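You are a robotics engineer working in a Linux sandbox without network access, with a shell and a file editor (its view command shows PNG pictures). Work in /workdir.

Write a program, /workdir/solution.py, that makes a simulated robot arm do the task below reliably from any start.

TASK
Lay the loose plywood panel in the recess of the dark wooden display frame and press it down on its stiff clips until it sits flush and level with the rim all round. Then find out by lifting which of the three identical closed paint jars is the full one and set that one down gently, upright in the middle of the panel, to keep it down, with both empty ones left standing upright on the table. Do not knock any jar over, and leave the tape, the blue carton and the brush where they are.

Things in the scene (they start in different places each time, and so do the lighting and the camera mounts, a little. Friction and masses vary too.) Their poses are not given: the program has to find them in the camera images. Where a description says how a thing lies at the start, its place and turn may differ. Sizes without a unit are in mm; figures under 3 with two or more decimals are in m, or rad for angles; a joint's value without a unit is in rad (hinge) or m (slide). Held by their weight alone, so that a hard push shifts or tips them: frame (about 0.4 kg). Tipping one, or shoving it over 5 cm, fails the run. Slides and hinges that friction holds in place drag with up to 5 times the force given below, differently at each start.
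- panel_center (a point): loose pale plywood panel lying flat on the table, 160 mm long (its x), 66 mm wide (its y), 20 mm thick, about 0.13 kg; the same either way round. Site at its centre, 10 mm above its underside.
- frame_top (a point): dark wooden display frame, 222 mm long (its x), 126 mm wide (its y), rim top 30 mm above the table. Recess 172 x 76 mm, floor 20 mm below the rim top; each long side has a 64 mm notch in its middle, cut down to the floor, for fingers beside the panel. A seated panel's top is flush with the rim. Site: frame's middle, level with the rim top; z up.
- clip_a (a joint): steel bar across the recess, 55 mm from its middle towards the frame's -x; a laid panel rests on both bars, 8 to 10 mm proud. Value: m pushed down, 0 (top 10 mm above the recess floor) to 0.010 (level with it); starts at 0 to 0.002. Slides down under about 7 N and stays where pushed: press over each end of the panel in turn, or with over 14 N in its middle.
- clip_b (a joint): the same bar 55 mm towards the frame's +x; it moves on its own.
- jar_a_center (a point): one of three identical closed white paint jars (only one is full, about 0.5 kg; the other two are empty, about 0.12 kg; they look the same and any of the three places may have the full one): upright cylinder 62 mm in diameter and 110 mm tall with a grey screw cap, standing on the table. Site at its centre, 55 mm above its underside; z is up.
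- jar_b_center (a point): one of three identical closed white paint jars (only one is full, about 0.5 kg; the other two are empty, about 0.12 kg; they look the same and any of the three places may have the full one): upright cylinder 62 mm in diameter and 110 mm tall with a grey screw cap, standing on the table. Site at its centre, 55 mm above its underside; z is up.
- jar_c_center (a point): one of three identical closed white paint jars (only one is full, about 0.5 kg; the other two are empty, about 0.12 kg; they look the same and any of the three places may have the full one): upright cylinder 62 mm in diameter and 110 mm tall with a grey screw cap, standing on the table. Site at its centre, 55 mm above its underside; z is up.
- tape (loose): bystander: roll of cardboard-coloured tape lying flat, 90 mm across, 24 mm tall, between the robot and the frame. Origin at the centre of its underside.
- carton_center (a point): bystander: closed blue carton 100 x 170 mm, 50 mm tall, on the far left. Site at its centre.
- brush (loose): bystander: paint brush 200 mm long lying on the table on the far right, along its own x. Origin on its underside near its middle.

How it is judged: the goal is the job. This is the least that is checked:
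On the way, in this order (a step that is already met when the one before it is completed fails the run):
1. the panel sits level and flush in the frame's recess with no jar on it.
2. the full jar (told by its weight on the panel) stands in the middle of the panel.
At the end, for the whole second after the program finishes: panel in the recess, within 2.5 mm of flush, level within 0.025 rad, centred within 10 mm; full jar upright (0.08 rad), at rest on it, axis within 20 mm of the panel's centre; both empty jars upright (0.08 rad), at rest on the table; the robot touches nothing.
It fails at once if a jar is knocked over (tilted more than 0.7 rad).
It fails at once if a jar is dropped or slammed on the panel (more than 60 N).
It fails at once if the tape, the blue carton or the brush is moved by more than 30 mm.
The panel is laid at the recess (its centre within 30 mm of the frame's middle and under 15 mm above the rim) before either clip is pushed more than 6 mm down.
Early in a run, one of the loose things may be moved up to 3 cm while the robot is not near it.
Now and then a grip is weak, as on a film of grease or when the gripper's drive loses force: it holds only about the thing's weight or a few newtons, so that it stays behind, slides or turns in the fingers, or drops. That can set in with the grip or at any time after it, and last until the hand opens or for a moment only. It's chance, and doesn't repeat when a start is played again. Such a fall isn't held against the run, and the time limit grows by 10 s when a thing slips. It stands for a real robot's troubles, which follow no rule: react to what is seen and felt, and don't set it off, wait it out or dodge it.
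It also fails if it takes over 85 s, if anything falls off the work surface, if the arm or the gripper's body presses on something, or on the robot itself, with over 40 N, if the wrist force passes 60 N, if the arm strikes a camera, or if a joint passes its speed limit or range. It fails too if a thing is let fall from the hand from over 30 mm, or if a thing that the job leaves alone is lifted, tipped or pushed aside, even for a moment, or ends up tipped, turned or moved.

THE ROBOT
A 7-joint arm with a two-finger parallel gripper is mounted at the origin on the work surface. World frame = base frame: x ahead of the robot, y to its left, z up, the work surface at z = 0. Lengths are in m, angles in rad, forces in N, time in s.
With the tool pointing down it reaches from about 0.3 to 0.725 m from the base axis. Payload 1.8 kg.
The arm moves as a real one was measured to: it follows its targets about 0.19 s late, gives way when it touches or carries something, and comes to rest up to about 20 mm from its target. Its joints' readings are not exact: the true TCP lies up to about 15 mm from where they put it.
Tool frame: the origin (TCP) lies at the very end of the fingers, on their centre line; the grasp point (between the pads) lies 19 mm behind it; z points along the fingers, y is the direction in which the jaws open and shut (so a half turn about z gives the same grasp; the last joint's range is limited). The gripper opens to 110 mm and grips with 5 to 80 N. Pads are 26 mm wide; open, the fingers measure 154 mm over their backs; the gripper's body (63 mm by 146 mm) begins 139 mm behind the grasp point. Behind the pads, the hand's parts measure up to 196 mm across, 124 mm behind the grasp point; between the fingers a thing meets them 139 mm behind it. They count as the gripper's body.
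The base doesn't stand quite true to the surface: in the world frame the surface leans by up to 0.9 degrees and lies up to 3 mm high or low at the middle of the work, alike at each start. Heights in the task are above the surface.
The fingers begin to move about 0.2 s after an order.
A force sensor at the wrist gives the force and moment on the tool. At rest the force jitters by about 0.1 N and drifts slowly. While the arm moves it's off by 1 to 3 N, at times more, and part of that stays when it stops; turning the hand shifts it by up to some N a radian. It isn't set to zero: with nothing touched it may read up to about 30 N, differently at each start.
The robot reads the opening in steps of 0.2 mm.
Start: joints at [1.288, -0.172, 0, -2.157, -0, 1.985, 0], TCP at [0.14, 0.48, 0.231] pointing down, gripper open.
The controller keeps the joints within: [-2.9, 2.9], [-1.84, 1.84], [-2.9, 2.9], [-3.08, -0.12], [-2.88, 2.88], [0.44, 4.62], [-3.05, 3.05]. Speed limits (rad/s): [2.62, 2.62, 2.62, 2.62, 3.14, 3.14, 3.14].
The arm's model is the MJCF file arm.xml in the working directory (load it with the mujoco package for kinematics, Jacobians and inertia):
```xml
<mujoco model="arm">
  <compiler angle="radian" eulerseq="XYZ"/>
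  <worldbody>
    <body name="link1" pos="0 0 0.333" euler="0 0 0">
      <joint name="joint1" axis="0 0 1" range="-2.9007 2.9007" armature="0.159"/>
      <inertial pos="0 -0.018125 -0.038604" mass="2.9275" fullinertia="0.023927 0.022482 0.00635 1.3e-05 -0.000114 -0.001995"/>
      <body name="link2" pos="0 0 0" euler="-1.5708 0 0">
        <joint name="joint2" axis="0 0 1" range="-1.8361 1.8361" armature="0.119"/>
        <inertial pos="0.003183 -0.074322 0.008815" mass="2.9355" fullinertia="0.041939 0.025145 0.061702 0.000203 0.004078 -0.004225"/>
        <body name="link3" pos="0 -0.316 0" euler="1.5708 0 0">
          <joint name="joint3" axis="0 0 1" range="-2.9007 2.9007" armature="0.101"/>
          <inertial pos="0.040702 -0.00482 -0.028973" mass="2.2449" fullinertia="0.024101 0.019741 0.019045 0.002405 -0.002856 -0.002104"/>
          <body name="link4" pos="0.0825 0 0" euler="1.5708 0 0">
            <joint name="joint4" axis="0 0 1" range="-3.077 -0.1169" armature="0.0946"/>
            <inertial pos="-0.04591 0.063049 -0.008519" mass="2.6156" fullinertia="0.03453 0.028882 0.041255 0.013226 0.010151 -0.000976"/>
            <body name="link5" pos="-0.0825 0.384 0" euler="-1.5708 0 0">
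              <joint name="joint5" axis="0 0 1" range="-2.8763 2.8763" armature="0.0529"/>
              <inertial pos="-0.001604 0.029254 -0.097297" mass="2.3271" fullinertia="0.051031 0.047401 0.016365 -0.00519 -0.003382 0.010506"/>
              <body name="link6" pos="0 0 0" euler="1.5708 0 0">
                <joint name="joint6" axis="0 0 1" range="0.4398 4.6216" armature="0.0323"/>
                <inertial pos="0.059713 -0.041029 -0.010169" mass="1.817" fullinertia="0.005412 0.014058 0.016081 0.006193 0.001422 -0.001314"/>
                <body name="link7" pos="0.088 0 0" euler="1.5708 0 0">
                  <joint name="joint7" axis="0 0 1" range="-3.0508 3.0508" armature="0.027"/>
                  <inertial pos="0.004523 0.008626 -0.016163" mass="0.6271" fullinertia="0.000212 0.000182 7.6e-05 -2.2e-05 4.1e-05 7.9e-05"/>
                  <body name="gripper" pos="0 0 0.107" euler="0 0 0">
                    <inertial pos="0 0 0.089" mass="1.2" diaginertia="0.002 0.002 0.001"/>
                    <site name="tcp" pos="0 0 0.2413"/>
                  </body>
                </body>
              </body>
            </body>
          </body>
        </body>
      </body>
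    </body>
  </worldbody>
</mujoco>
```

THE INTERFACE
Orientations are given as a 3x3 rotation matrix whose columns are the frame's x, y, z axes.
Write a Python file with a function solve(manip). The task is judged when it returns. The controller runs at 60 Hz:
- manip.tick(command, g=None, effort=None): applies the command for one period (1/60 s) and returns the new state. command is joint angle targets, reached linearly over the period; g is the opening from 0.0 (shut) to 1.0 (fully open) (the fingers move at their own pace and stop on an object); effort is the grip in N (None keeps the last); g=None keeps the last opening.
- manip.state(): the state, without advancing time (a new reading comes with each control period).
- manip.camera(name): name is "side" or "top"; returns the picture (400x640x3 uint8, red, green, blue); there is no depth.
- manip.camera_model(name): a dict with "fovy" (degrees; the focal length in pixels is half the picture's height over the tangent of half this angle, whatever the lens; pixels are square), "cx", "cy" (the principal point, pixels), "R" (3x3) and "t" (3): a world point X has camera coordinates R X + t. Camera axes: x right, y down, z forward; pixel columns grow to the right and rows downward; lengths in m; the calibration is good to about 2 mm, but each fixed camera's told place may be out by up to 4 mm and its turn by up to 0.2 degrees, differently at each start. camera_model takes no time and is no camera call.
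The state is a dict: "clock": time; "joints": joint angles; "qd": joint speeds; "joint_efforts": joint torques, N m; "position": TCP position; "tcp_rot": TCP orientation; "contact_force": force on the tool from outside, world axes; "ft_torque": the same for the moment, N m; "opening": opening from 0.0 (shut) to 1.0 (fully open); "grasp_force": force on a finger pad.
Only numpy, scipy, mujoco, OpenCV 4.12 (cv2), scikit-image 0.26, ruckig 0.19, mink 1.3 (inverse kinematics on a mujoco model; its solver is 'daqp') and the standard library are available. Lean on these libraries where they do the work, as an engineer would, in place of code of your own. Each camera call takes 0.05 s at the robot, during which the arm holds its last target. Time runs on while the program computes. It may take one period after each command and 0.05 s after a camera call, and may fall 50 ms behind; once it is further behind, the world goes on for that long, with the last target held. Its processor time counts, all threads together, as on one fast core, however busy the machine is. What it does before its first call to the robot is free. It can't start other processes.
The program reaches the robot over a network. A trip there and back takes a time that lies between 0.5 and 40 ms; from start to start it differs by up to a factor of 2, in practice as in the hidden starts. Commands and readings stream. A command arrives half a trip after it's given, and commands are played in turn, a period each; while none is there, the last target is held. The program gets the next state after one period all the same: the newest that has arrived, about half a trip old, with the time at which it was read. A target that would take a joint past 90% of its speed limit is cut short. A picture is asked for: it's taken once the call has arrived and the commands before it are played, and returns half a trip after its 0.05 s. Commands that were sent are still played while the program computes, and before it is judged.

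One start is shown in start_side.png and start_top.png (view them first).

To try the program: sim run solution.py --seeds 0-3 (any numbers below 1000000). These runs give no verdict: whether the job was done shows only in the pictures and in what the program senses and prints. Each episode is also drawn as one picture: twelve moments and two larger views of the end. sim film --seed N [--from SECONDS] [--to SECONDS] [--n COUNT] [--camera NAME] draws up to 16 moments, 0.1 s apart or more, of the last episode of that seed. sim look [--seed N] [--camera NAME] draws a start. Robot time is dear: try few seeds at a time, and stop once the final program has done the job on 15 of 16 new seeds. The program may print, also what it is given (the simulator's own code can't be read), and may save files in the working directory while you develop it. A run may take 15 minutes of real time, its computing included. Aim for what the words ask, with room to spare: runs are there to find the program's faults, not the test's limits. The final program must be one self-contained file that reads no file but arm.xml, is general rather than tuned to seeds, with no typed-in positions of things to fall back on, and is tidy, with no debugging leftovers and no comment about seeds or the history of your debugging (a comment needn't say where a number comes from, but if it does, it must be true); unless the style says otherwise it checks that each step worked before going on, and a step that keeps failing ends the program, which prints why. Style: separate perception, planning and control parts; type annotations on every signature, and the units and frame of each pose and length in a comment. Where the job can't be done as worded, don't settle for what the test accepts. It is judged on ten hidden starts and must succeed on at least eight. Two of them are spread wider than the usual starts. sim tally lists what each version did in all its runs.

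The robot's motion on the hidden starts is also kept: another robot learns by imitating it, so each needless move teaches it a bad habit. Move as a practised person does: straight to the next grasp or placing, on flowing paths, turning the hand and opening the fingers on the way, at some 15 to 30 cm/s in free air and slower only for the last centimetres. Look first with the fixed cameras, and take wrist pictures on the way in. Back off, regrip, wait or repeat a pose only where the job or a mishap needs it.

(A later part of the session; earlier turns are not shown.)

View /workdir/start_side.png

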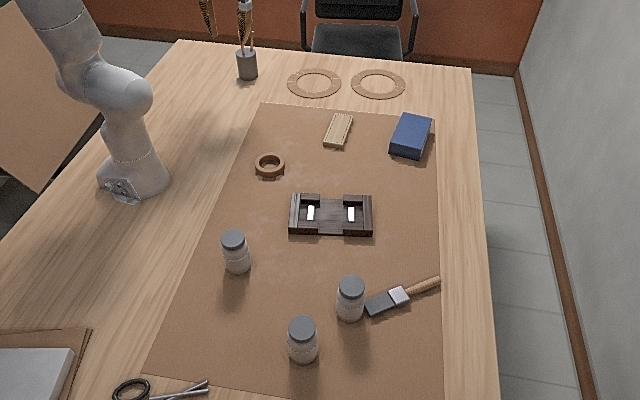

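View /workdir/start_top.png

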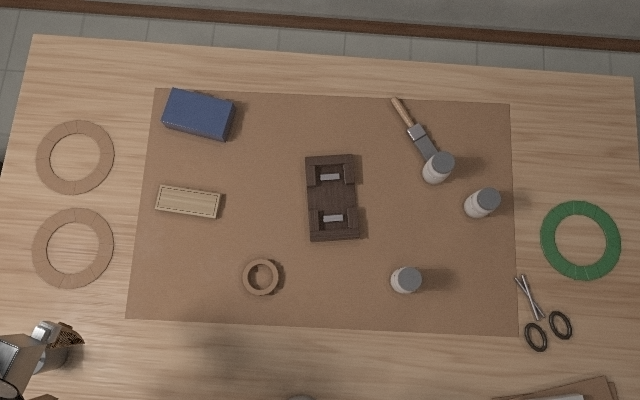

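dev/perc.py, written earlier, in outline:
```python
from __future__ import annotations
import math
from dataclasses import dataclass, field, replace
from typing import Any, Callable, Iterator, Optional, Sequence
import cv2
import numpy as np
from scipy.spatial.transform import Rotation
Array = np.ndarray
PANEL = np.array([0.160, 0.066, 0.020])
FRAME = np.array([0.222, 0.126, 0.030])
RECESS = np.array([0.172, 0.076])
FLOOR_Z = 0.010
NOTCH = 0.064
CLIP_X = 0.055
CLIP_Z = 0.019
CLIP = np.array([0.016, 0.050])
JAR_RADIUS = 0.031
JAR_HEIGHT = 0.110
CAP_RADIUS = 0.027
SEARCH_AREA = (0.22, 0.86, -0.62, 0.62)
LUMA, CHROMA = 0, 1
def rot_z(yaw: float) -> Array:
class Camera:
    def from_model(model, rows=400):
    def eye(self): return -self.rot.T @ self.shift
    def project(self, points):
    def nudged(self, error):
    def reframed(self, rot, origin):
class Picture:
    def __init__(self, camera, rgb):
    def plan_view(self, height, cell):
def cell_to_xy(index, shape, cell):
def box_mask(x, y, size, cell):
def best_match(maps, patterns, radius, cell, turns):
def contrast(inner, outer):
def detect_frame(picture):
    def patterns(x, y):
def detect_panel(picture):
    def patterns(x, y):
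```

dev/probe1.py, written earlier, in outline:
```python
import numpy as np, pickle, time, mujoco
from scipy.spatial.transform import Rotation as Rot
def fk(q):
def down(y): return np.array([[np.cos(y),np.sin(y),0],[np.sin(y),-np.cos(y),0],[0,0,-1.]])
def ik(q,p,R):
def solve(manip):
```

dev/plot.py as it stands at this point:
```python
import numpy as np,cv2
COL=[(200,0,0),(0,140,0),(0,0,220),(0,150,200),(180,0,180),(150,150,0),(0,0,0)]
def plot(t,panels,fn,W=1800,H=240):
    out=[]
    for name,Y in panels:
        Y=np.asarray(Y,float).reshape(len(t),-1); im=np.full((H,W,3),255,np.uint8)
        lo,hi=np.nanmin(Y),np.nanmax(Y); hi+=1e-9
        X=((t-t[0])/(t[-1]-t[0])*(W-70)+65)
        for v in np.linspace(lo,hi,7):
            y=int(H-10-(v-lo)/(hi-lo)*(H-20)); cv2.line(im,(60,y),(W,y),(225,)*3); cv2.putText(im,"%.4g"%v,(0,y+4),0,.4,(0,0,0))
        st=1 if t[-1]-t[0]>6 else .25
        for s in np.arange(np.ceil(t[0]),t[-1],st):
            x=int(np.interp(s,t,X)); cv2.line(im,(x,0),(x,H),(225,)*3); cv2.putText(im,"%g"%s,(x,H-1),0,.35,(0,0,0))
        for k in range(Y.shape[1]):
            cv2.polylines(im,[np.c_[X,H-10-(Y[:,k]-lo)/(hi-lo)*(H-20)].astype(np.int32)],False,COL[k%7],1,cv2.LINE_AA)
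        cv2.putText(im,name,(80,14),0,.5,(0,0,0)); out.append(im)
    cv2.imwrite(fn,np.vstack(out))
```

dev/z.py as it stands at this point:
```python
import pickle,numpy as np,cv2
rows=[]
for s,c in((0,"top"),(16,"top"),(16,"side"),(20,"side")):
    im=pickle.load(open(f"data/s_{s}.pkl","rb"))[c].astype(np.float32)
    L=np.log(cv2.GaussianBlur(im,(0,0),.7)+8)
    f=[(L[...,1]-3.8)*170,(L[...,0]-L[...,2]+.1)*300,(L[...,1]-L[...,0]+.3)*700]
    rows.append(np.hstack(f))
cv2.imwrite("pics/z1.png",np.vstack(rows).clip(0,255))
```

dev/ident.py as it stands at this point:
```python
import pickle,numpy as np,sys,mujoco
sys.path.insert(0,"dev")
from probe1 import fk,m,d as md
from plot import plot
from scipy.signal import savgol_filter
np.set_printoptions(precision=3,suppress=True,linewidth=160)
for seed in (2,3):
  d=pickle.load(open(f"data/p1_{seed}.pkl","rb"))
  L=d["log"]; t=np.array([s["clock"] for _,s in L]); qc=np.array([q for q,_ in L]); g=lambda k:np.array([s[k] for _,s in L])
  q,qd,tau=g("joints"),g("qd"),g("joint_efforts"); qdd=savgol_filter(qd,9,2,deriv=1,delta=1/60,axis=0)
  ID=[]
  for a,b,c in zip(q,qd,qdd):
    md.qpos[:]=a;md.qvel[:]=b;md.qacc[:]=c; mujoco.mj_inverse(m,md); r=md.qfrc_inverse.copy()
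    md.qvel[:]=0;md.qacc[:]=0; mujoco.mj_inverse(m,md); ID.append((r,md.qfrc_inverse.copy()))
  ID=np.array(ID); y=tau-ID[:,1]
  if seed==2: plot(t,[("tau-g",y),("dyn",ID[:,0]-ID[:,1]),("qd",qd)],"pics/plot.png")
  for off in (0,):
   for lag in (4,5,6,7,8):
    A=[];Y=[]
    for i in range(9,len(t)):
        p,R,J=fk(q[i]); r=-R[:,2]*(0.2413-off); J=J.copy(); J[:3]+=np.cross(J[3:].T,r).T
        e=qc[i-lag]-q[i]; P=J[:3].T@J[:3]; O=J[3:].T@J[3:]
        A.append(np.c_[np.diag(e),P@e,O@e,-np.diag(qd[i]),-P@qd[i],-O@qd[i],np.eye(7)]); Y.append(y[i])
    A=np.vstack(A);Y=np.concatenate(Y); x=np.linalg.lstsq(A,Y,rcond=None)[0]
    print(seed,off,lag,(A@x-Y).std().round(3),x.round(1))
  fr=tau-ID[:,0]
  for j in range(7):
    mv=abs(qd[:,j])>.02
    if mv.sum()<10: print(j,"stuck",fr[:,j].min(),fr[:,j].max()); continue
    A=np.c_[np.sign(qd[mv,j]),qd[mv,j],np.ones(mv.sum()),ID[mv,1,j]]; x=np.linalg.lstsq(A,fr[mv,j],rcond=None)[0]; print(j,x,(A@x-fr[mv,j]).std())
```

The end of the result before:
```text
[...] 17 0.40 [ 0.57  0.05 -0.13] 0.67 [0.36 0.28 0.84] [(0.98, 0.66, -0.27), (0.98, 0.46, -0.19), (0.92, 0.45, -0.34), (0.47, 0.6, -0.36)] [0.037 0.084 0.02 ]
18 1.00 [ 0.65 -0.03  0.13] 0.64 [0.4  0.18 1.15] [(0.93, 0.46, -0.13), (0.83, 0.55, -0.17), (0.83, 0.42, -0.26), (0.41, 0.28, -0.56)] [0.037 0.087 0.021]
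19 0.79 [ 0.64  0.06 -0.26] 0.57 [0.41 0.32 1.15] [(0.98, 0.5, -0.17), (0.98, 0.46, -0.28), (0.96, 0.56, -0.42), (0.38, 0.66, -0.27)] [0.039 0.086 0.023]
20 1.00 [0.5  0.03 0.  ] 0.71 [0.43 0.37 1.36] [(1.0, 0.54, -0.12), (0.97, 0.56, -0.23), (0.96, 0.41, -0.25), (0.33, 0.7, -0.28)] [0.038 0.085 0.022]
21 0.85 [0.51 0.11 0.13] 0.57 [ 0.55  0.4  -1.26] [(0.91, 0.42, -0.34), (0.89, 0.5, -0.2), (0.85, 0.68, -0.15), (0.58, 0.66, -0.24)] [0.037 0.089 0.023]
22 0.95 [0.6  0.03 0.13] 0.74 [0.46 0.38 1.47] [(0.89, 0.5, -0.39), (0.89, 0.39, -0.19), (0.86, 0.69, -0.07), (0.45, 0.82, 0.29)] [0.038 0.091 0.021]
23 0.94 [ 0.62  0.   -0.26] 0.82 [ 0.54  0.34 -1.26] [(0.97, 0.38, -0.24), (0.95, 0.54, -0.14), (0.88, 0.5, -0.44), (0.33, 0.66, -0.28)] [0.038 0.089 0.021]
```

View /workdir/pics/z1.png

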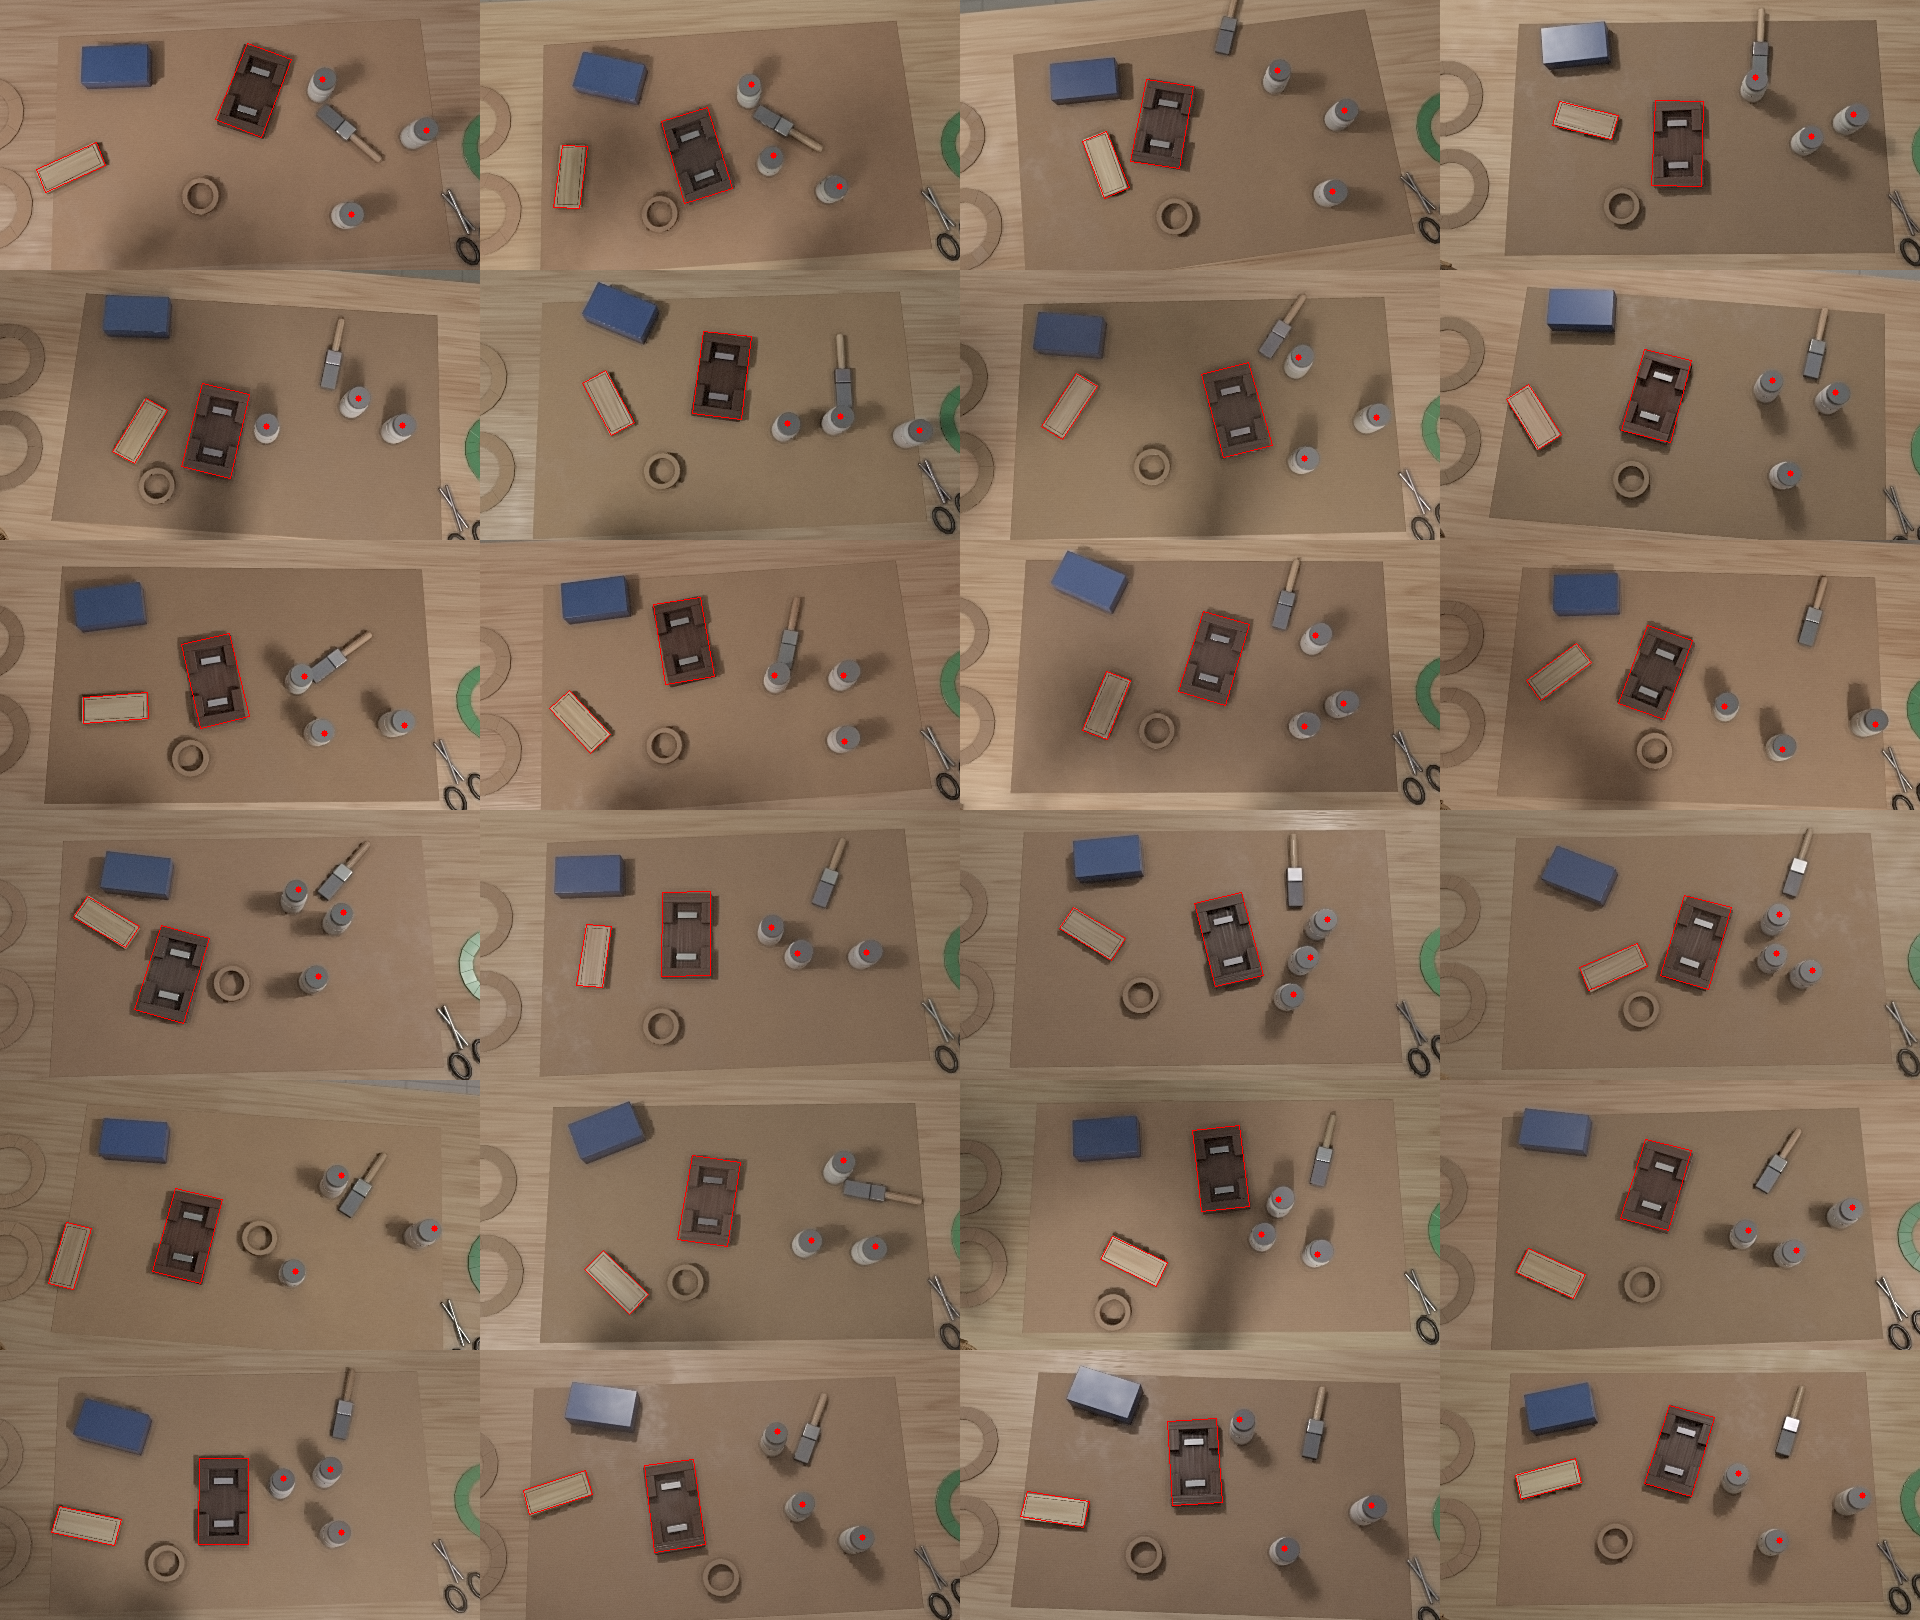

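```bash
cd /workdir; cat >> dev/perc.py <<'E'

CAP_BASE = 0.098

@dataclass(frozen=True)
class Outline:
    points: Array
    tangents: Array
    channel: Array
    tag: Array
    def __add__(self, other):
        return Outline(*(np.concatenate(p) for p in zip(vars(self).values(), vars(other).values())))
    def where(self, keep):
        return Outline(*(a[keep] for a in vars(self).values()))

def line(a, b, sign, channel=LUMA, step=0.005, tag=0):
    a, b = np.asarray(a, float), np.asarray(b, float)
    length = np.linalg.norm(b - a)
    count = max(2, int(length / step))
    u = np.linspace(0.004 / length, 1 - 0.004 / length, count)[:, None]
    return Outline(a + u * (b - a), np.tile(sign * (b - a) / length, (count, 1)), np.full(count, channel), np.full(count, tag))

def arc(radius, z, start, stop, sign, channel, tag=0):
    a = np.linspace(start, stop, max(3, int(radius * (stop - start) / 0.005)))
    return Outline(np.c_[radius * np.cos(a), radius * np.sin(a), np.full_like(a, z)], sign * np.c_[-np.sin(a), np.cos(a), 0 * a], np.full(len(a), channel), np.full(len(a), tag))

def sides(size, z, x=0.0):
    corners = np.array([[1, -1], [1, 1], [-1, 1], [-1, -1]]) * size[:2] / 2 + [x, 0]
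    corners = np.c_[corners, np.full(4, z)]
    return list(zip(corners, np.roll(corners, -1, axis=0)))

def faces(a, b, eye):
    return np.cross(b - a, eye - a)[2] < 0

def join(parts):
    return sum(parts[1:], parts[0])

def frame_outline(eye):
    parts = []
    for k, (a, b) in enumerate(sides(FRAME, 0.0)):
        if faces(a, b, eye):
            parts.append(line(a, b, -1, tag=k))
        else:
            rim = line(a + [0, 0, FRAME[2]], b + [0, 0, FRAME[2]], -1, tag=10 + k)
            parts.append(rim.where(abs(rim.points[:, 0]) > NOTCH / 2 + 0.012))
    for x in (-CLIP_X, CLIP_X):
        parts += [line(a, b, 1, step=0.003, tag=20 + k) for k, (a, b) in enumerate(sides(CLIP, CLIP_Z, x))]
    return join(parts)

def panel_outline(eye):
    return join([line(a, b, 1, step=0.003, tag=30 + k + 10*faces(a,b,eye)) for k, (a, b) in enumerate(sides(PANEL, PANEL[2]))])

def jar_outline(eye):
    near = math.atan2(eye[1], eye[0])
    quarter = math.pi / 2
    left, right = (JAR_RADIUS * np.array([math.cos(near + s), math.sin(near + s), 0]) for s in (-quarter, quarter))
    low, high = np.array([0, 0, 0.005]), np.array([0, 0, 0.080])
    return join([arc(CAP_RADIUS, JAR_HEIGHT, near + 1.9, near + 2 * math.pi - 1.9, -1, CHROMA, 50),
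                 arc(CAP_RADIUS, CAP_BASE, near - 1.2, near + 1.2, -1, LUMA, 51),
                 arc(JAR_RADIUS, 0.002, near - 1.3, near + 1.3, -1, CHROMA, 52),
                 line(right + low, right + high, -1, CHROMA, 0.008, 53), line(left + high, left + low, -1, CHROMA, 0.008, 54)])

EDGE_CONTRAST = (14.0, 4.0)

def sample(picture, channel, uv):
    uv = uv.astype(np.float32)
    out = np.empty(uv.shape[:2], np.float32)
    for c, image in enumerate(picture.channels):
        if (channel == c).any():
            out[channel == c] = cv2.remap(image, uv[channel == c], None, cv2.INTER_CUBIC, borderMode=cv2.BORDER_REPLICATE)
    return out

def edge_normals(project, outline):
    uv = project(outline.points)
    along = project(outline.points + 1e-4 * outline.tangents) - uv
    return uv, np.c_[along[:, 1], -along[:, 0]] / np.linalg.norm(along, axis=1, keepdims=True)

def edge_strength(picture, outline, uv, normals):
    half = 0.7 * normals[:, None]
    step = sample(picture, outline.channel, uv + half) - sample(picture, outline.channel, uv - half)
    return step / np.take(EDGE_CONTRAST, outline.channel)[:, None]

def best_shift(picture, outline, project, reach):
    uv, normals = edge_normals(project, outline)
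    grid = np.stack(np.meshgrid(*[np.arange(-reach, reach + 1.0)] * 2), -1).reshape(-1, 2)
    score = np.tanh(np.maximum(edge_strength(picture, outline, uv[:, None] + grid, normals), -0.3) / 2).mean(axis=0)
    return grid[score.argmax()]

@dataclass
class Sighting:
    picture: Picture
    outline: Outline
    project: Callable
    shift: Any = None

def match_edges(s, x, shift, reach):
    uv, normals = edge_normals(lambda p: s.project(x, p), s.outline)
    offsets = np.arange(-reach, reach + 0.01, 0.25)
    strength = edge_strength(s.picture, s.outline, (uv + shift)[:, None] + offsets[:, None] * normals[:, None], normals)
    peak = strength.argmax(axis=1)
    inner = np.clip(peak, 2, len(offsets) - 3)
    rows = np.arange(len(uv))
    a, b, c = (strength[rows, inner + k] for k in (-2, 0, 2))
    offset = offsets[inner] + np.clip(0.25 * (c - a) / np.maximum(2 * b - a - c, 1e-6), -0.3, 0.3) + normals @ shift
    return uv, normals, offset, np.clip(b, 0, 1) * (peak == inner)

def fit_edges(sightings, start, spread, search=0, reaches=(3.0, 2.0, 1.75, 1.75)):
    x = np.array(start, float)
    shifts = [best_shift(s.picture, s.outline, lambda p: s.project(x, p), search) if search else np.zeros(2) for s in sightings]
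    jacobians = [np.stack([s.project(x + 1e-5 * e, s.outline.points) - s.project(x, s.outline.points) for e in np.eye(len(x))], -1) / 1e-5 for s in sightings]
    for reach in reaches:
        matches = [match_edges(s, x, shift, reach) for s, shift in zip(sightings, shifts)]
        rows = np.vstack([np.einsum("ni,nij->nj", m[1], j) for m, j in zip(matches, jacobians)])
        offset, trust = (np.concatenate([m[k] for m in matches]) for k in (2, 3))
        weight = trust
        for _ in range(4):
            step = np.linalg.solve(rows.T @ (weight[:, None] * rows) + np.diag(spread ** -2.0), rows.T @ (weight * offset) + (start - x) / spread ** 2)
            left = offset - rows @ step
            weight = trust / (1 + (left / 0.5) ** 2)
        x += step
        shifts = [np.zeros(2)] * len(sightings)
    fit_edges.dbg = (np.concatenate([s.outline.tag for s in sightings]), np.concatenate([[i]*len(s.outline.tag) for i,s in enumerate(sightings)]), left, trust)
    return x, float(np.mean(trust * (abs(left) < 0.9)))

def placed(pose, z, points):
    return points @ rot_z(pose[2]).T + [pose[0], pose[1], z]

def seen_from(camera, pose):
    return rot_z(pose[2]).T @ (camera.eye - [pose[0], pose[1], 0])

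def refine(pictures, shape, pose, search, z=0.0):
    sightings = [Sighting(p, shape(seen_from(p.camera, pose)), lambda x, pts, c=p.camera: c.project(placed(x, z, pts))) for p in pictures]
    return fit_edges(sightings, pose, np.array([0.03, 0.03, 1e-6 if shape is jar_outline else 0.2]), search)

def table_pose(lean):
    return Rotation.from_rotvec([lean[0], lean[1], 0]).as_matrix(), np.array([0.5, 0, lean[2]]) - Rotation.from_rotvec([lean[0], lean[1], 0]).apply([0.5, 0, 0])

def adjust(pictures, shapes, poses):
    cache = {}
    def camera(x, k):
        key = (k, x[:15].tobytes())
        if key not in cache:
            cache[key] = pictures[k].camera.nudged(x[3 + 6 * k:9 + 6 * k]).reframed(*table_pose(x[:3]))
        return cache[key]
    sightings = [Sighting(p, shape(seen_from(p.camera, pose)), lambda x, pts, k=k, i=i: camera(x, k).project(placed(x[15 + 3 * i:18 + 3 * i], 0.0, pts)))
                 for k, p in enumerate(pictures) for i, (shape, pose) in enumerate(zip(shapes, poses))]
    spread = np.concatenate([[0.008, 0.008, 0.002]] + [[0.002] * 3 + [0.002] * 3] * 2 + [[0.03, 0.03, 1e-6 if s is jar_outline else 0.2] for s in shapes])
    x, support = fit_edges(sightings, np.concatenate([np.zeros(15)] + list(poses)), spread, 5)
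    return x, support, [camera(x, k) for k in range(2)]
E
cat > dev/t2.py <<'E'
import sys,pickle,time,collections; sys.path.insert(0,"dev")
from perc import *
np.set_printoptions(precision=2,suppress=True,linewidth=200)
res=collections.defaultdict(list); X=[]
for s in range(24):
    d=pickle.load(open(f"data/s_{s}.pkl","rb"))
    P=[Picture(Camera.from_model(d[c+"_m"]),d[c]) for c in("top","side")]
    f=detect_frame(P[0]); p=detect_panel(P[0]); j=detect_jars(P)
    t0=time.process_time()
    f=refine(P[:1],frame_outline,f[1],3); p=refine(P[:1],panel_outline,p[1],3)
    J=[]
    for _,xy in j:
        a=[refine([q],jar_outline,np.r_[xy,0],6) for q in P]; J.append((a[0][0],a[0][1],a[1][1],np.linalg.norm(a[0][0]-a[1][0])*1e3))
    t1=time.process_time()
    x,sup,cams=adjust(P,[frame_outline,panel_outline]+[jar_outline]*3,[f[0],p[0]]+[a[0] for a in J[:3]])
    print(s,"%.2f %.2f"%(f[1],p[1]),np.array([a[1:] for a in J]).T.ravel(),"%.2f"%sup,x[:3]*1e3,"%.3f %.3f"%(t1-t0,time.process_time()-t1)); X.append(x[:15])
    tag,idx,left,trust=fit_edges.dbg
    for c in(0,1):
      for t in np.unique(tag):
        m=(tag==t)&(idx//5==c)&(trust>.3)
        if m.sum()>1: res[c,t].append((np.median(left[m]),m.sum()/((tag==t)&(idx//5==c)).sum()))
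print(np.mean(X,0)*1e3,np.std(X,0)*1e3)
for k in sorted(res): r=np.array(res[k]); print(k[0],k[1],len(r),r.mean(0),r[:,0].std().round(2))
E
python dev/t2.py
```

```text
0 0.98 1.00 [0.97 0.81 0.88 0.26 0.86 0.9  0.93 0.36 4.31 5.07 4.96 8.36] 0.95 [  3.09 -10.61  -1.29] 0.021 0.029
1 0.77 1.00 [ 0.86  0.98  0.86  0.38  0.86  0.97  0.97  0.4  10.16 12.33 11.96 24.36] 0.90 [  2.6  -10.48  -1.68] 0.021 0.029
2 0.81 1.00 [ 0.9   0.83  0.81  0.36  0.97  0.91  0.88  0.4   3.32  0.98  2.37 41.71] 0.91 [  2.46 -13.82  -0.62] 0.021 0.029
3 0.81 1.00 [ 0.74  0.72  0.75  0.24  0.88  0.9   0.83  0.28  1.25  1.01  2.04 11.99] 0.89 [-4.44 -8.63 -1.  ] 0.021 0.030
4 0.73 0.96 [0.93 0.9  0.86 0.27 0.84 0.92 0.84 0.29 1.64 2.42 4.14 5.07] 0.88 [ 4.91 -7.84 -1.28] 0.023 0.029
5 0.92 1.00 [ 0.81  0.77  0.9   0.14  0.91  0.93  0.88  0.24  2.16  2.52  4.35 54.53] 0.92 [  4.69 -10.64  -1.09] 0.023 0.031
6 0.74 1.00 [ 0.76  0.8   0.95  0.25  0.92  0.74  0.85  0.19  3.39  3.18  3.5  15.76] 0.89 [ -1.44 -10.13  -0.79] 0.024 0.033
7 0.93 1.00 [0.78 0.88 0.83 0.34 1.   0.98 0.91 0.35 0.8  1.49 0.82 6.33] 0.91 [ 1.3  -6.13  0.06] 0.021 0.031
8 0.71 1.00 [ 0.73  0.73  0.71  0.28  0.73  0.84  0.75  0.25  4.66  5.57  4.79 18.64] 0.86 [  2.3  -11.52  -0.52] 0.022 0.031
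9 0.86 1.00 [ 0.8   0.92  0.93  0.17  0.84  0.91  0.85  0.17  7.62  5.94  6.09 17.16] 0.94 [  4.31 -11.67  -1.88] 0.020 0.029
10 0.66 1.00 [ 0.81  0.92  0.86  0.35  0.77  0.85  0.9   0.33  3.9   5.63  3.28 43.2 ] 0.88 [ 4.44 -8.97 -0.14] 0.019 0.030
11 0.77 0.93 [0.81 0.69 0.81 0.34 0.84 0.81 0.82 0.23 4.11 5.57 4.59 5.91] 0.87 [  3.98 -10.3   -0.83] 0.021 0.029
12 0.65 0.77 [ 0.75  0.88  0.85  0.26  0.95  0.98  0.97  0.19  3.84  3.08  3.72 10.02] 0.87 [ 7.55 -7.8  -0.52] 0.022 0.029
13 0.79 1.00 [ 0.87  0.75  0.86  0.34  0.9   0.86  0.88  0.29  5.16  5.22  5.06 14.74] 0.90 [ 0.95 -9.52 -0.16] 0.022 0.029
14 0.75 1.00 [ 0.86  0.82  0.69  0.21  0.93  0.86  0.86  0.22  6.88  5.56  8.67 12.54] 0.88 [ 2.83 -6.73 -1.24] 0.021 0.030
15 0.90 1.00 [0.88 0.78 0.81 0.25 0.97 0.93 0.86 0.27 2.11 3.28 2.57 7.23] 0.94 [ 4.51 -5.71 -1.67] 0.022 0.032
16 0.90 0.77 [ 0.79  0.79  0.71  0.16  0.9   0.88  0.92  0.24  4.79  2.59  4.61 28.39] 0.85 [ 4.36 -9.33 -1.3 ] 0.023 0.032
17 0.68 1.00 [ 0.86  0.83  0.95  0.33  0.8   0.92  0.93  0.27  5.76  7.68  8.67 11.1 ] 0.86 [  1.88 -12.1   -1.79] 0.025 0.031
18 0.97 1.00 [ 0.78  0.89  0.91  0.36  0.97  0.93  0.91  0.3   1.89  2.72  1.26 15.98] 0.96 [  4.54 -12.05  -0.9 ] 0.021 0.030
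19 0.78 1.00 [ 0.8   0.86  0.82  0.39  0.97  0.98  0.92  0.18  6.31  6.65  6.59 20.85] 0.91 [ 8.98 -6.72 -0.81] 0.024 0.033
20 0.74 0.93 [0.97 0.86 0.87 0.24 0.8  0.95 0.9  0.27 3.29 2.35 4.91 2.7 ] 0.89 [  1.52 -12.72  -1.  ] 0.023 0.033
21 0.93 1.00 [ 0.81  0.89  0.78  0.24  0.89  0.98  0.97  0.34  8.75  8.77  8.67 14.89] 0.94 [ 3.4  -5.14 -0.66] 0.023 0.031
22 0.88 1.00 [ 0.87  0.8   0.83  0.15  0.84  0.89  0.93  0.21  0.59  0.63  3.43 22.25] 0.89 [  2.13 -10.73  -0.73] 0.022 0.031
23 0.97 1.00 [ 0.68  0.72  0.73  0.3   0.88  0.9   0.86  0.15  3.65  3.63  2.94 12.71] 0.89 [ 5.09 -7.64 -0.13] 0.023 0.032
[ 3.16 -9.46 -0.92  0.01 -0.05  0.52  0.42  0.2   0.63 -0.16  0.25  0.33 -0.11 -0.41 -0.68] [2.63 2.3  0.53 0.61 0.61 0.85 0.75 0.77 1.   0.6  0.81 0.74 1.01 1.09 0.7 ]
0 1 2 [0.38 0.68] 0.28
0 2 24 [-0.02  0.81] 0.33
0 3 13 [0.23 0.71] 0.47
0 10 24 [0.21 0.81] 0.34
0 11 22 [0.13 0.82] 0.37
0 13 11 [0.42 0.7 ] 0.22
0 20 24 [0.03 1.  ] 0.06
0 21 24 [0.21 1.  ] 0.24
0 22 24 [0.1 1. ] 0.1
0 23 24 [-0.13  1.  ] 0.23
0 30 18 [0.02 1.  ] 0.18
0 31 19 [0.03 1.  ] 0.08
0 32 10 [0.07 1.  ] 0.11
0 33 6 [0.12 1.  ] 0.04
0 40 6 [0.12 1.  ] 0.09
0 41 5 [0.06 1.  ] 0.04
0 42 14 [-0.09  1.  ] 0.38
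0 43 18 [0.04 0.95] 0.09
0 50 24 [-0.04  0.98] 0.08
0 51 24 [0.17 0.99] 0.06
0 52 24 [-0.08  0.86] 0.13
0 53 24 [-0.3   0.92] 0.23
0 54 24 [-0.18  0.91] 0.28
1 0 14 [-0.07  0.83] 0.21
1 2 2 [0.04 1.  ] 0.08
1 3 24 [-0.31  0.94] 0.08
1 10 10 [0.01 0.95] 0.22
1 11 24 [-0.18  0.98] 0.08
1 12 22 [0.02 0.85] 0.22
1 20 24 [0.05 1.  ] 0.09
1 21 24 [-0.08  1.  ] 0.18
1 22 24 [-0.03  1.  ] 0.1
1 23 24 [0.04 1.  ] 0.22
1 30 12 [-0.07  0.89] 0.16
1 31 23 [-0.07  0.93] 0.13
1 32 12 [-0.09  0.88] 0.28
1 33 1 [0.04 1.  ] 0.0
1 40 12 [-0.13  1.  ] 0.13
1 41 1 [-0.01  1.  ] 0.0
1 42 12 [-0.13  0.97] 0.12
1 43 23 [-0.14  0.99] 0.13
1 50 24 [0.03 1.  ] 0.07
1 51 24 [0.18 0.99] 0.08
1 52 24 [-0.    0.89] 0.24
1 53 24 [-0.01  0.97] 0.17
1 54 24 [-0.    0.98] 0.2
```

```bash
cd /workdir; cat > dev/ident2.py <<'E'
import pickle,numpy as np,sys,mujoco
sys.path.insert(0,"dev")
from probe1 import fk,m,d as md
from scipy.signal import lfilter
np.set_printoptions(precision=2,suppress=True,linewidth=190)
d=pickle.load(open(f"data/p1_3.pkl","rb"))
L=d["log"]; t=np.array([s["clock"] for _,s in L]); qc=np.array([q for q,_ in L]); g=lambda k:np.array([s[k] for _,s in L])
q,qd,tau=g("joints"),g("qd"),g("joint_efforts")
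G=[];PO=[]
for a,b in zip(q,qd):
    md.qpos[:]=a;md.qvel[:]=b;md.qacc[:]=0; mujoco.mj_inverse(m,md); G.append(md.qfrc_inverse.copy())
    p,R,J=fk(a); J[:3]+=np.cross(J[3:].T,-R[:,2]*.2413).T; PO.append((J[:3].T@J[:3],J[3:].T@J[3:]))
y=tau-np.array(G); n=np.arange(len(t))
for T in (0,.02,.04,.06,.08):
  a=np.exp(-1/60/T) if T else 0
  qf=lfilter([1-a],[1,-a],qc-qc[0],axis=0)+qc[0]
  best=[]
  for lag in np.arange(0,7,.5):
    ql=np.array([np.interp(n-lag,n,qf[:,j]) for j in range(7)]).T; e=ql-q
    A=np.vstack([np.c_[np.diag(e[i]),PO[i][0]@e[i],PO[i][1]@e[i],-np.diag(qd[i]),-PO[i][0]@qd[i],-PO[i][1]@qd[i]] for i in n]); Y=y.ravel()
    x=np.linalg.lstsq(A,Y,rcond=None)[0]; best.append(((A@x-Y).std().round(4),lag,x))
  print(T,*min(best,key=lambda b:b[0]))
print(np.unique(np.diff(t).round(4),return_counts=True))
E
python dev/ident2.py
```

```text
0 0.1274 5.0 [   43.77    39.02    47.24    19.28 -1050.45    28.81    14.84   427.87     9.55     5.76     9.62    20.24     4.77    -7.33     2.92     1.94    40.11     1.17]
0.02 0.1274 4.5 [   44.65    39.13    46.98    19.09 -1012.85    28.93    14.95   429.58     9.47     5.66     9.49    18.81     4.63    -7.73     2.81     1.89    38.52     1.11]
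0.04 0.127 3.5 [   43.99    39.42    47.09    19.17 -1035.56    28.94    14.97   428.51     9.45     5.46     9.44    20.       4.58    -7.45     2.73     1.84    37.14     1.08]
0.06 0.1271 3.0 [  45.19   39.82   46.48   18.91 -977.77   29.13   15.15  430.36    9.33    5.08    9.1    18.36    4.26   -7.85    2.45    1.7    32.66    0.96]
0.08 0.1274 2.0 [   42.9     40.53    46.62    19.41 -1057.06    28.98    15.09   425.28     9.39     4.71     9.09    22.49     4.26    -6.7      2.35     1.63    30.59     0.94]
(array([0.02, 0.02, 0.15, 0.16, 0.16]), array([434, 865,   1,   4,   3]))
```

```bash
cd /workdir; cat > dev/fake.py <<'E'
import numpy as np,mujoco,collections
class Fake:
    def __init__(s,lag=5.5,fric=(.75,1.09,.8,.85,.5,.62,.36),extra=3.2,kx=430,kd=(4.9,7.1,5,5.8,3,2.4,1.2)):
        s.m=m=mujoco.MjModel.from_xml_path("arm.xml"); s.d=d=mujoco.MjData(m); m.opt.timestep=1/600; m.opt.gravity[:]=0
        m.dof_frictionloss[:]=fric; m.dof_damping[:]=.08; m.opt.noslip_iterations=5; m.dof_solimp[:,:2]=.999; m.dof_solref[:,0]=.004
        d.qpos[:]=[1.288,-0.172,0,-2.157,0,1.985,0]; s.buf=collections.deque([d.qpos.copy()]*int(lag*10),int(lag*10)); s.last=d.qpos.copy(); s.extra=extra; s.kx=kx; s.kd=np.array(kd); s.load=0; mujoco.mj_forward(m,d); s.g=1
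    def state(s):
        d=s.d; return dict(clock=d.time,joints=d.qpos.copy(),qd=d.qvel+np.random.randn(7)*4e-4,position=d.site_xpos[0].copy(),contact_force=np.zeros(3),ft_torque=np.zeros(3),opening=s.g,grasp_force=0)
    def tick(s,q,g=None,effort=None):
        m,d=s.m,s.d; J=np.zeros((6,7))
        for k in range(10):
            s.buf.append(s.last+(q-s.last)*(k+1)/10); mujoco.mj_jacBody(m,d,J[:3],J[3:],8)
            e=s.buf[0]-d.qpos
            d.qfrc_applied[:]=np.array([40,30,50,25,35,25,10])*e-s.kd*d.qvel+J.T@(np.repeat([s.kx,15],3)*(J@e)-np.repeat([37,1.8],3)*(J@d.qvel))-J[2]*(s.extra+s.load)+d.qfrc_bias
            mujoco.mj_step(m,d)
        s.last=np.array(q); return s.state()
if __name__=="__main__":
    import pickle; from plot import plot
    L=pickle.load(open("data/p1_2.pkl","rb"))["log"]; f=Fake(); o=[]
    for i,(q,s) in enumerate(L):
        if i and s["clock"]-L[i-1][1]["clock"]>.1: [f.tick(q) for _ in range(8)]
        r=f.tick(q); o.append(np.r_[r["joints"]-s["joints"],r["position"]-s["position"]])
    o=np.array(o); print(o.std(0).round(4),abs(o).max(0).round(4))
E
python dev/fake.py
```

```text
[0.0043 0.0025 0.0013 0.0027 0.     0.0006 0.0077 0.0012 0.0015 0.0004] [0.0171 0.0095 0.0059 0.0085 0.     0.0036 0.0329 0.0044 0.0046 0.0039]
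```

```bash
cd /workdir; cat > dev/ctl.py <<'E'
import collections, mujoco, mink, ruckig
PERIOD = 1 / 60
SERVO_DELAY = 6
JOINT_STIFFNESS = np.array([40.0, 30, 50, 25, 35, 25, 10])
JOINT_DAMPING = np.array([4.9, 7.1, 5.0, 5.8, 3.0, 2.4, 1.2])
FLANGE_STIFFNESS = np.repeat([430.0, 15.0], 3)
FLANGE_DAMPING = np.repeat([37.0, 1.8], 3)
JOINT_FRICTION = np.array([0.75, 1.09, 0.8, 0.85, 0.5, 0.62, 0.36])
HAND_SAG = 3.2
P = dict(kp=0.6, ki=2.0, v0=0.01, e0=0.003, fe=0.6, dead=0.0004)

def pointing_down(yaw):
    return rot_z(yaw) @ np.diag([1.0, -1.0, -1.0])

class Kinematics:
    def __init__(self):
        self.model = mujoco.MjModel.from_xml_path("arm.xml")
        self.data = mujoco.MjData(self.model)
        self.config = mink.Configuration(self.model)
        self.reach = mink.FrameTask("tcp", "site", position_cost=1.0, orientation_cost=0.5)
        self.posture = mink.PostureTask(self.model, cost=np.array([0, 0, 0.3, 0, 0.3, 0, 0]))
        self.posture.set_target(np.zeros(7))
        self.limits = [mink.ConfigurationLimit(self.model, min_distance_from_limits=0.05)]
    def tcp(self, q):
        self.data.qpos[:] = q
        mujoco.mj_kinematics(self.model, self.data)
        mujoco.mj_comPos(self.model, self.data)
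        jac = np.zeros((6, 7))
        mujoco.mj_jacSite(self.model, self.data, jac[:3], jac[3:], 0)
        return self.data.site_xpos[0].copy(), self.data.site_xmat[0].reshape(3, 3).copy(), jac
    def servo(self, q):
        tcp_jac = self.tcp(q)[2]
        jac, mass = np.zeros((6, 7)), np.zeros((7, 7))
        mujoco.mj_jacBody(self.model, self.data, jac[:3], jac[3:], self.model.body("gripper").id)
        mujoco.mj_forward(self.model, self.data)
        for k, unit in enumerate(np.eye(7)):
            mujoco.mj_mulM(self.model, self.data, mass[k], unit)
        return (np.diag(JOINT_STIFFNESS) + jac.T * FLANGE_STIFFNESS @ jac, np.diag(JOINT_DAMPING) + jac.T * FLANGE_DAMPING @ jac, mass, tcp_jac)
    def inverse(self, seed, position, yaw, rounds=2):
        self.config.update(seed)
        self.reach.set_target(mink.SE3.from_rotation_and_translation(mink.SO3.from_matrix(pointing_down(yaw)), position))
        for _ in range(rounds):
            self.config.integrate_inplace(mink.solve_ik(self.config, [self.reach, self.posture], 1.0, "daqp", damping=1e-6, limits=self.limits), 1.0)
        return self.config.q

class Stroke:
    def __init__(self, delta, speed):
        self.delta = delta
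        length = max(float(np.linalg.norm(delta[:3])), 1e-6); turn = max(abs(delta[3]), 1e-6)
        wish = ruckig.InputParameter(1)
        wish.target_position = [1.0]
        wish.max_velocity = [min(speed / length, 1.4 / turn)]
        wish.max_acceleration = [min(0.8 / length, 4.0 / turn, 100)]
        wish.max_jerk = [min(5.0 / length, 25.0 / turn, 1000)]
        self.profile = ruckig.Trajectory(1)
        ruckig.Ruckig(1).calculate(wish, self.profile)
        self.time = 0.0
    @property
    def time_left(self): return self.profile.duration - self.time
    def remaining(self):
        return self.delta * (1 - self.profile.at_time(min(self.time, self.profile.duration))[0][0])

class Arm:
    def __init__(self, manip, kin):
        self.manip, self.kin = manip, kin
        self.state = manip.state()
        self.table = (np.eye(3), np.zeros(3))
        self.strokes = []
        self.trim = np.zeros(7)
        self.push = 0.0
        self.touching = False
        self.grip = (None, None)
        self.forces = collections.deque([self.state["contact_force"]], 30)
        self.log = []
        self.restart()
    def pose(self):
        position, rot, _ = self.kin.tcp(self.state["joints"])
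        q = self.state["joints"]
        yaw = math.atan2(rot[1, 0], rot[0, 0]); nominal = q[0] + q[2] - q[6]
        yaw = nominal + (yaw - nominal + math.pi) % (2 * math.pi) - math.pi
        return np.r_[(position - self.table[1]) @ self.table[0], yaw]
    def solve(self, seed, pose, rounds=2):
        return self.kin.inverse(seed, self.table[0] @ pose[:3] + self.table[1], pose[3], rounds)
    def restart(self, pose=None):
        self.goal = self.pose() if pose is None else pose
        self.strokes = []
        self.path = collections.deque([self.solve(self.state["joints"], self.goal, 4)] * (SERVO_DELAY + 1), SERVO_DELAY + 1)
    def step(self):
        for s in self.strokes: s.time += PERIOD
        self.strokes = [s for s in self.strokes if s.time_left > 0]
        wanted = self.goal - sum(s.remaining() for s in self.strokes)
        self.path.append(self.solve(self.path[-1], wanted))
        q = self.path[-1]
        speed = (q - self.path[-2]) / PERIOD
        accel = (q - 2 * self.path[-2] + self.path[-3]) / PERIOD ** 2
        stiffness, damping, mass, jac = self.kin.servo(q)
        error = self.path[0] - self.state["joints"]
        past = (self.path[1] - self.path[0]) / PERIOD
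        error = error - past * np.clip(error @ past / (past @ past + 1e-3), -0.03, 0.03)
        if self.touching: error = 0 * error
        error = error - np.clip(error, -P["dead"], P["dead"])
        self.trim = np.clip(self.trim + P["ki"] * PERIOD * stiffness @ np.clip(error, -0.005, 0.005), -1.5, 1.5) 
        moving = np.tanh(speed / P["v0"])
        friction = JOINT_FRICTION * (moving + P["fe"] * (1 - abs(moving)) * np.tanh(error / P["e0"]))
        torque = damping @ speed + mass @ accel + friction + self.trim + jac[2] * (HAND_SAG - self.push)
        command = q + P["kp"] * error + np.linalg.solve(stiffness, torque)
        self.state = self.manip.tick(command, *self.grip)
        self.forces.append(self.state["contact_force"])
        self.log.append(dict(self.state, cmd=command, wanted=wanted, pose=self.pose(), qref=q, trim=self.trim, push=self.push))
    def wait(self, seconds):
        for _ in range(round(seconds / PERIOD)): self.step()
    def move(self, goal, speed=0.28, overlap=0.0):
        stroke = Stroke(np.array(goal) - self.goal, speed)
        self.strokes.append(stroke); self.goal = np.array(goal, float)
        while stroke.time_left > overlap: self.step()
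    def force(self, n=3):
        return np.mean(list(self.forces)[-n:], axis=0)
E
cat > dev/t3.py <<'E'
import sys,time; sys.path.insert(0,"dev")
exec(open("dev/perc.py").read()+open("dev/ctl.py").read())
from fake import Fake
from plot import plot
np.set_printoptions(precision=1,suppress=True,linewidth=200)
kin=Kinematics()
def run(lag,fs=1,extra=3.2,show=False):
    f=Fake(lag,np.array((.75,1.09,.8,.85,.5,.62,.36))*fs,extra); a=Arm(f,kin); E=[]
    for g,v,o in [((.48,.33,.08,.6),.28,0),((.48,.33,.02,.6),.1,0),((.48,.33,.08,.6),.2,.25),((.55,0,.06,0),.28,0),((.556,-.004,.06,.02),.1,0),((.556,-.004,.02,.02),.04,0),((.556,0,.15,.02),.28,.3),((.66,-.2,.15,.5),.28,.3),((.66,-.2,.04,.5),.2,0),((.66,-.2,.06,.5),.1,0)]:
        a.move(g,v,o)
        if not o:
            a.wait(.15); e1=a.pose()-a.goal; a.wait(.35); e2=a.pose()-a.goal; E.append([np.linalg.norm(e1[:3]),np.linalg.norm(e2[:3]),abs(e1[3])])
    if show:
        L=a.log; g=lambda k:np.array([s[k] for s in L]); n=int(lag)
        e=g("pose")[n:]-g("wanted")[:-n]
        plot(g("clock")[n:],[("err",e[:,:3]*1e3),("qerr",g("joints")[n:]-g("qref")[:-n]),("qd",g("qd")[n:]),("trim",g("trim")[n:]),("cmd speed",np.diff(g("cmd"),axis=0)[n-1:]*60)],"pics/plot.png")
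    return np.r_[np.mean(E,0),np.max(E,0)]*1e3
for ch in [{},dict(kp=0),dict(kp=1.2),dict(ki=0),dict(ki=5),dict(fe=0),dict(fe=1),dict(v0=.03),dict(v0=.004),dict(e0=.0015)]:
    old=dict(P); P.update(ch); print(ch,run(5.5),run(7,.85,4.5),run(4.5,1.15,2.5)); P.update(old)
t=time.process_time(); run(6,show=True); print(time.process_time()-t)
E
python dev/t3.py
```

View /workdir/pics/plot.png

```text
{} [0.6 0.5 1.2 1.4 1.  2.2] [2.  1.1 2.2 3.6 1.3 4.1] [1.1 1.1 2.3 1.7 1.7 4.6]
{'kp': 0} [0.7 0.6 1.3 1.8 1.7 2.4] [2.  1.6 1.8 3.4 2.2 4.9] [1.4 1.3 4.  1.9 1.9 6.1]
{'kp': 1.2} [0.7 0.6 1.1 1.4 1.1 2.1] [2.1 1.1 2.7 2.9 1.6 4.3] [1.2 1.1 1.9 1.8 1.6 3.8]
{'ki': 0} [0.5 0.5 0.5 1.  1.  1.8] [2.4 1.7 2.3 3.4 2.2 2.7] [1.4 1.4 2.  1.6 1.6 2.7]
{'ki': 5} [1.1 0.9 1.9 2.5 1.5 5.1] [2.8 1.6 2.1 4.5 4.  6.9] [1.8 1.1 2.  2.6 1.6 3.9]
{'fe': 0} [0.6 0.6 1.3 1.4 1.4 2.2] [2.2 1.8 2.7 4.3 2.3 4. ] [1.2 1.1 3.2 1.7 1.7 4.8]
{'fe': 1} [0.5 0.5 1.2 1.3 0.7 2.1] [1.8 0.6 1.6 2.5 0.8 4.1] [1.1 1.  1.8 1.7 1.4 4.5]
{'v0': 0.03} [0.8 0.7 2.6 1.4 1.2 4.8] [1.6 1.  2.3 3.1 1.2 5.2] [1.4 1.3 3.1 1.9 1.9 6.8]
{'v0': 0.004} [0.6 0.5 0.6 1.5 1.1 1.2] [1.9 1.  1.7 3.8 1.2 5. ] [1.1 1.  1.6 1.7 1.7 3.9]
{'e0': 0.0015} [0.5 0.5 1.1 1.3 0.7 2.1] [1.9 0.8 2.  3.1 1.1 4.1] [1.1 1.1 2.  1.7 1.5 4.5]
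0.46734887899999933
```

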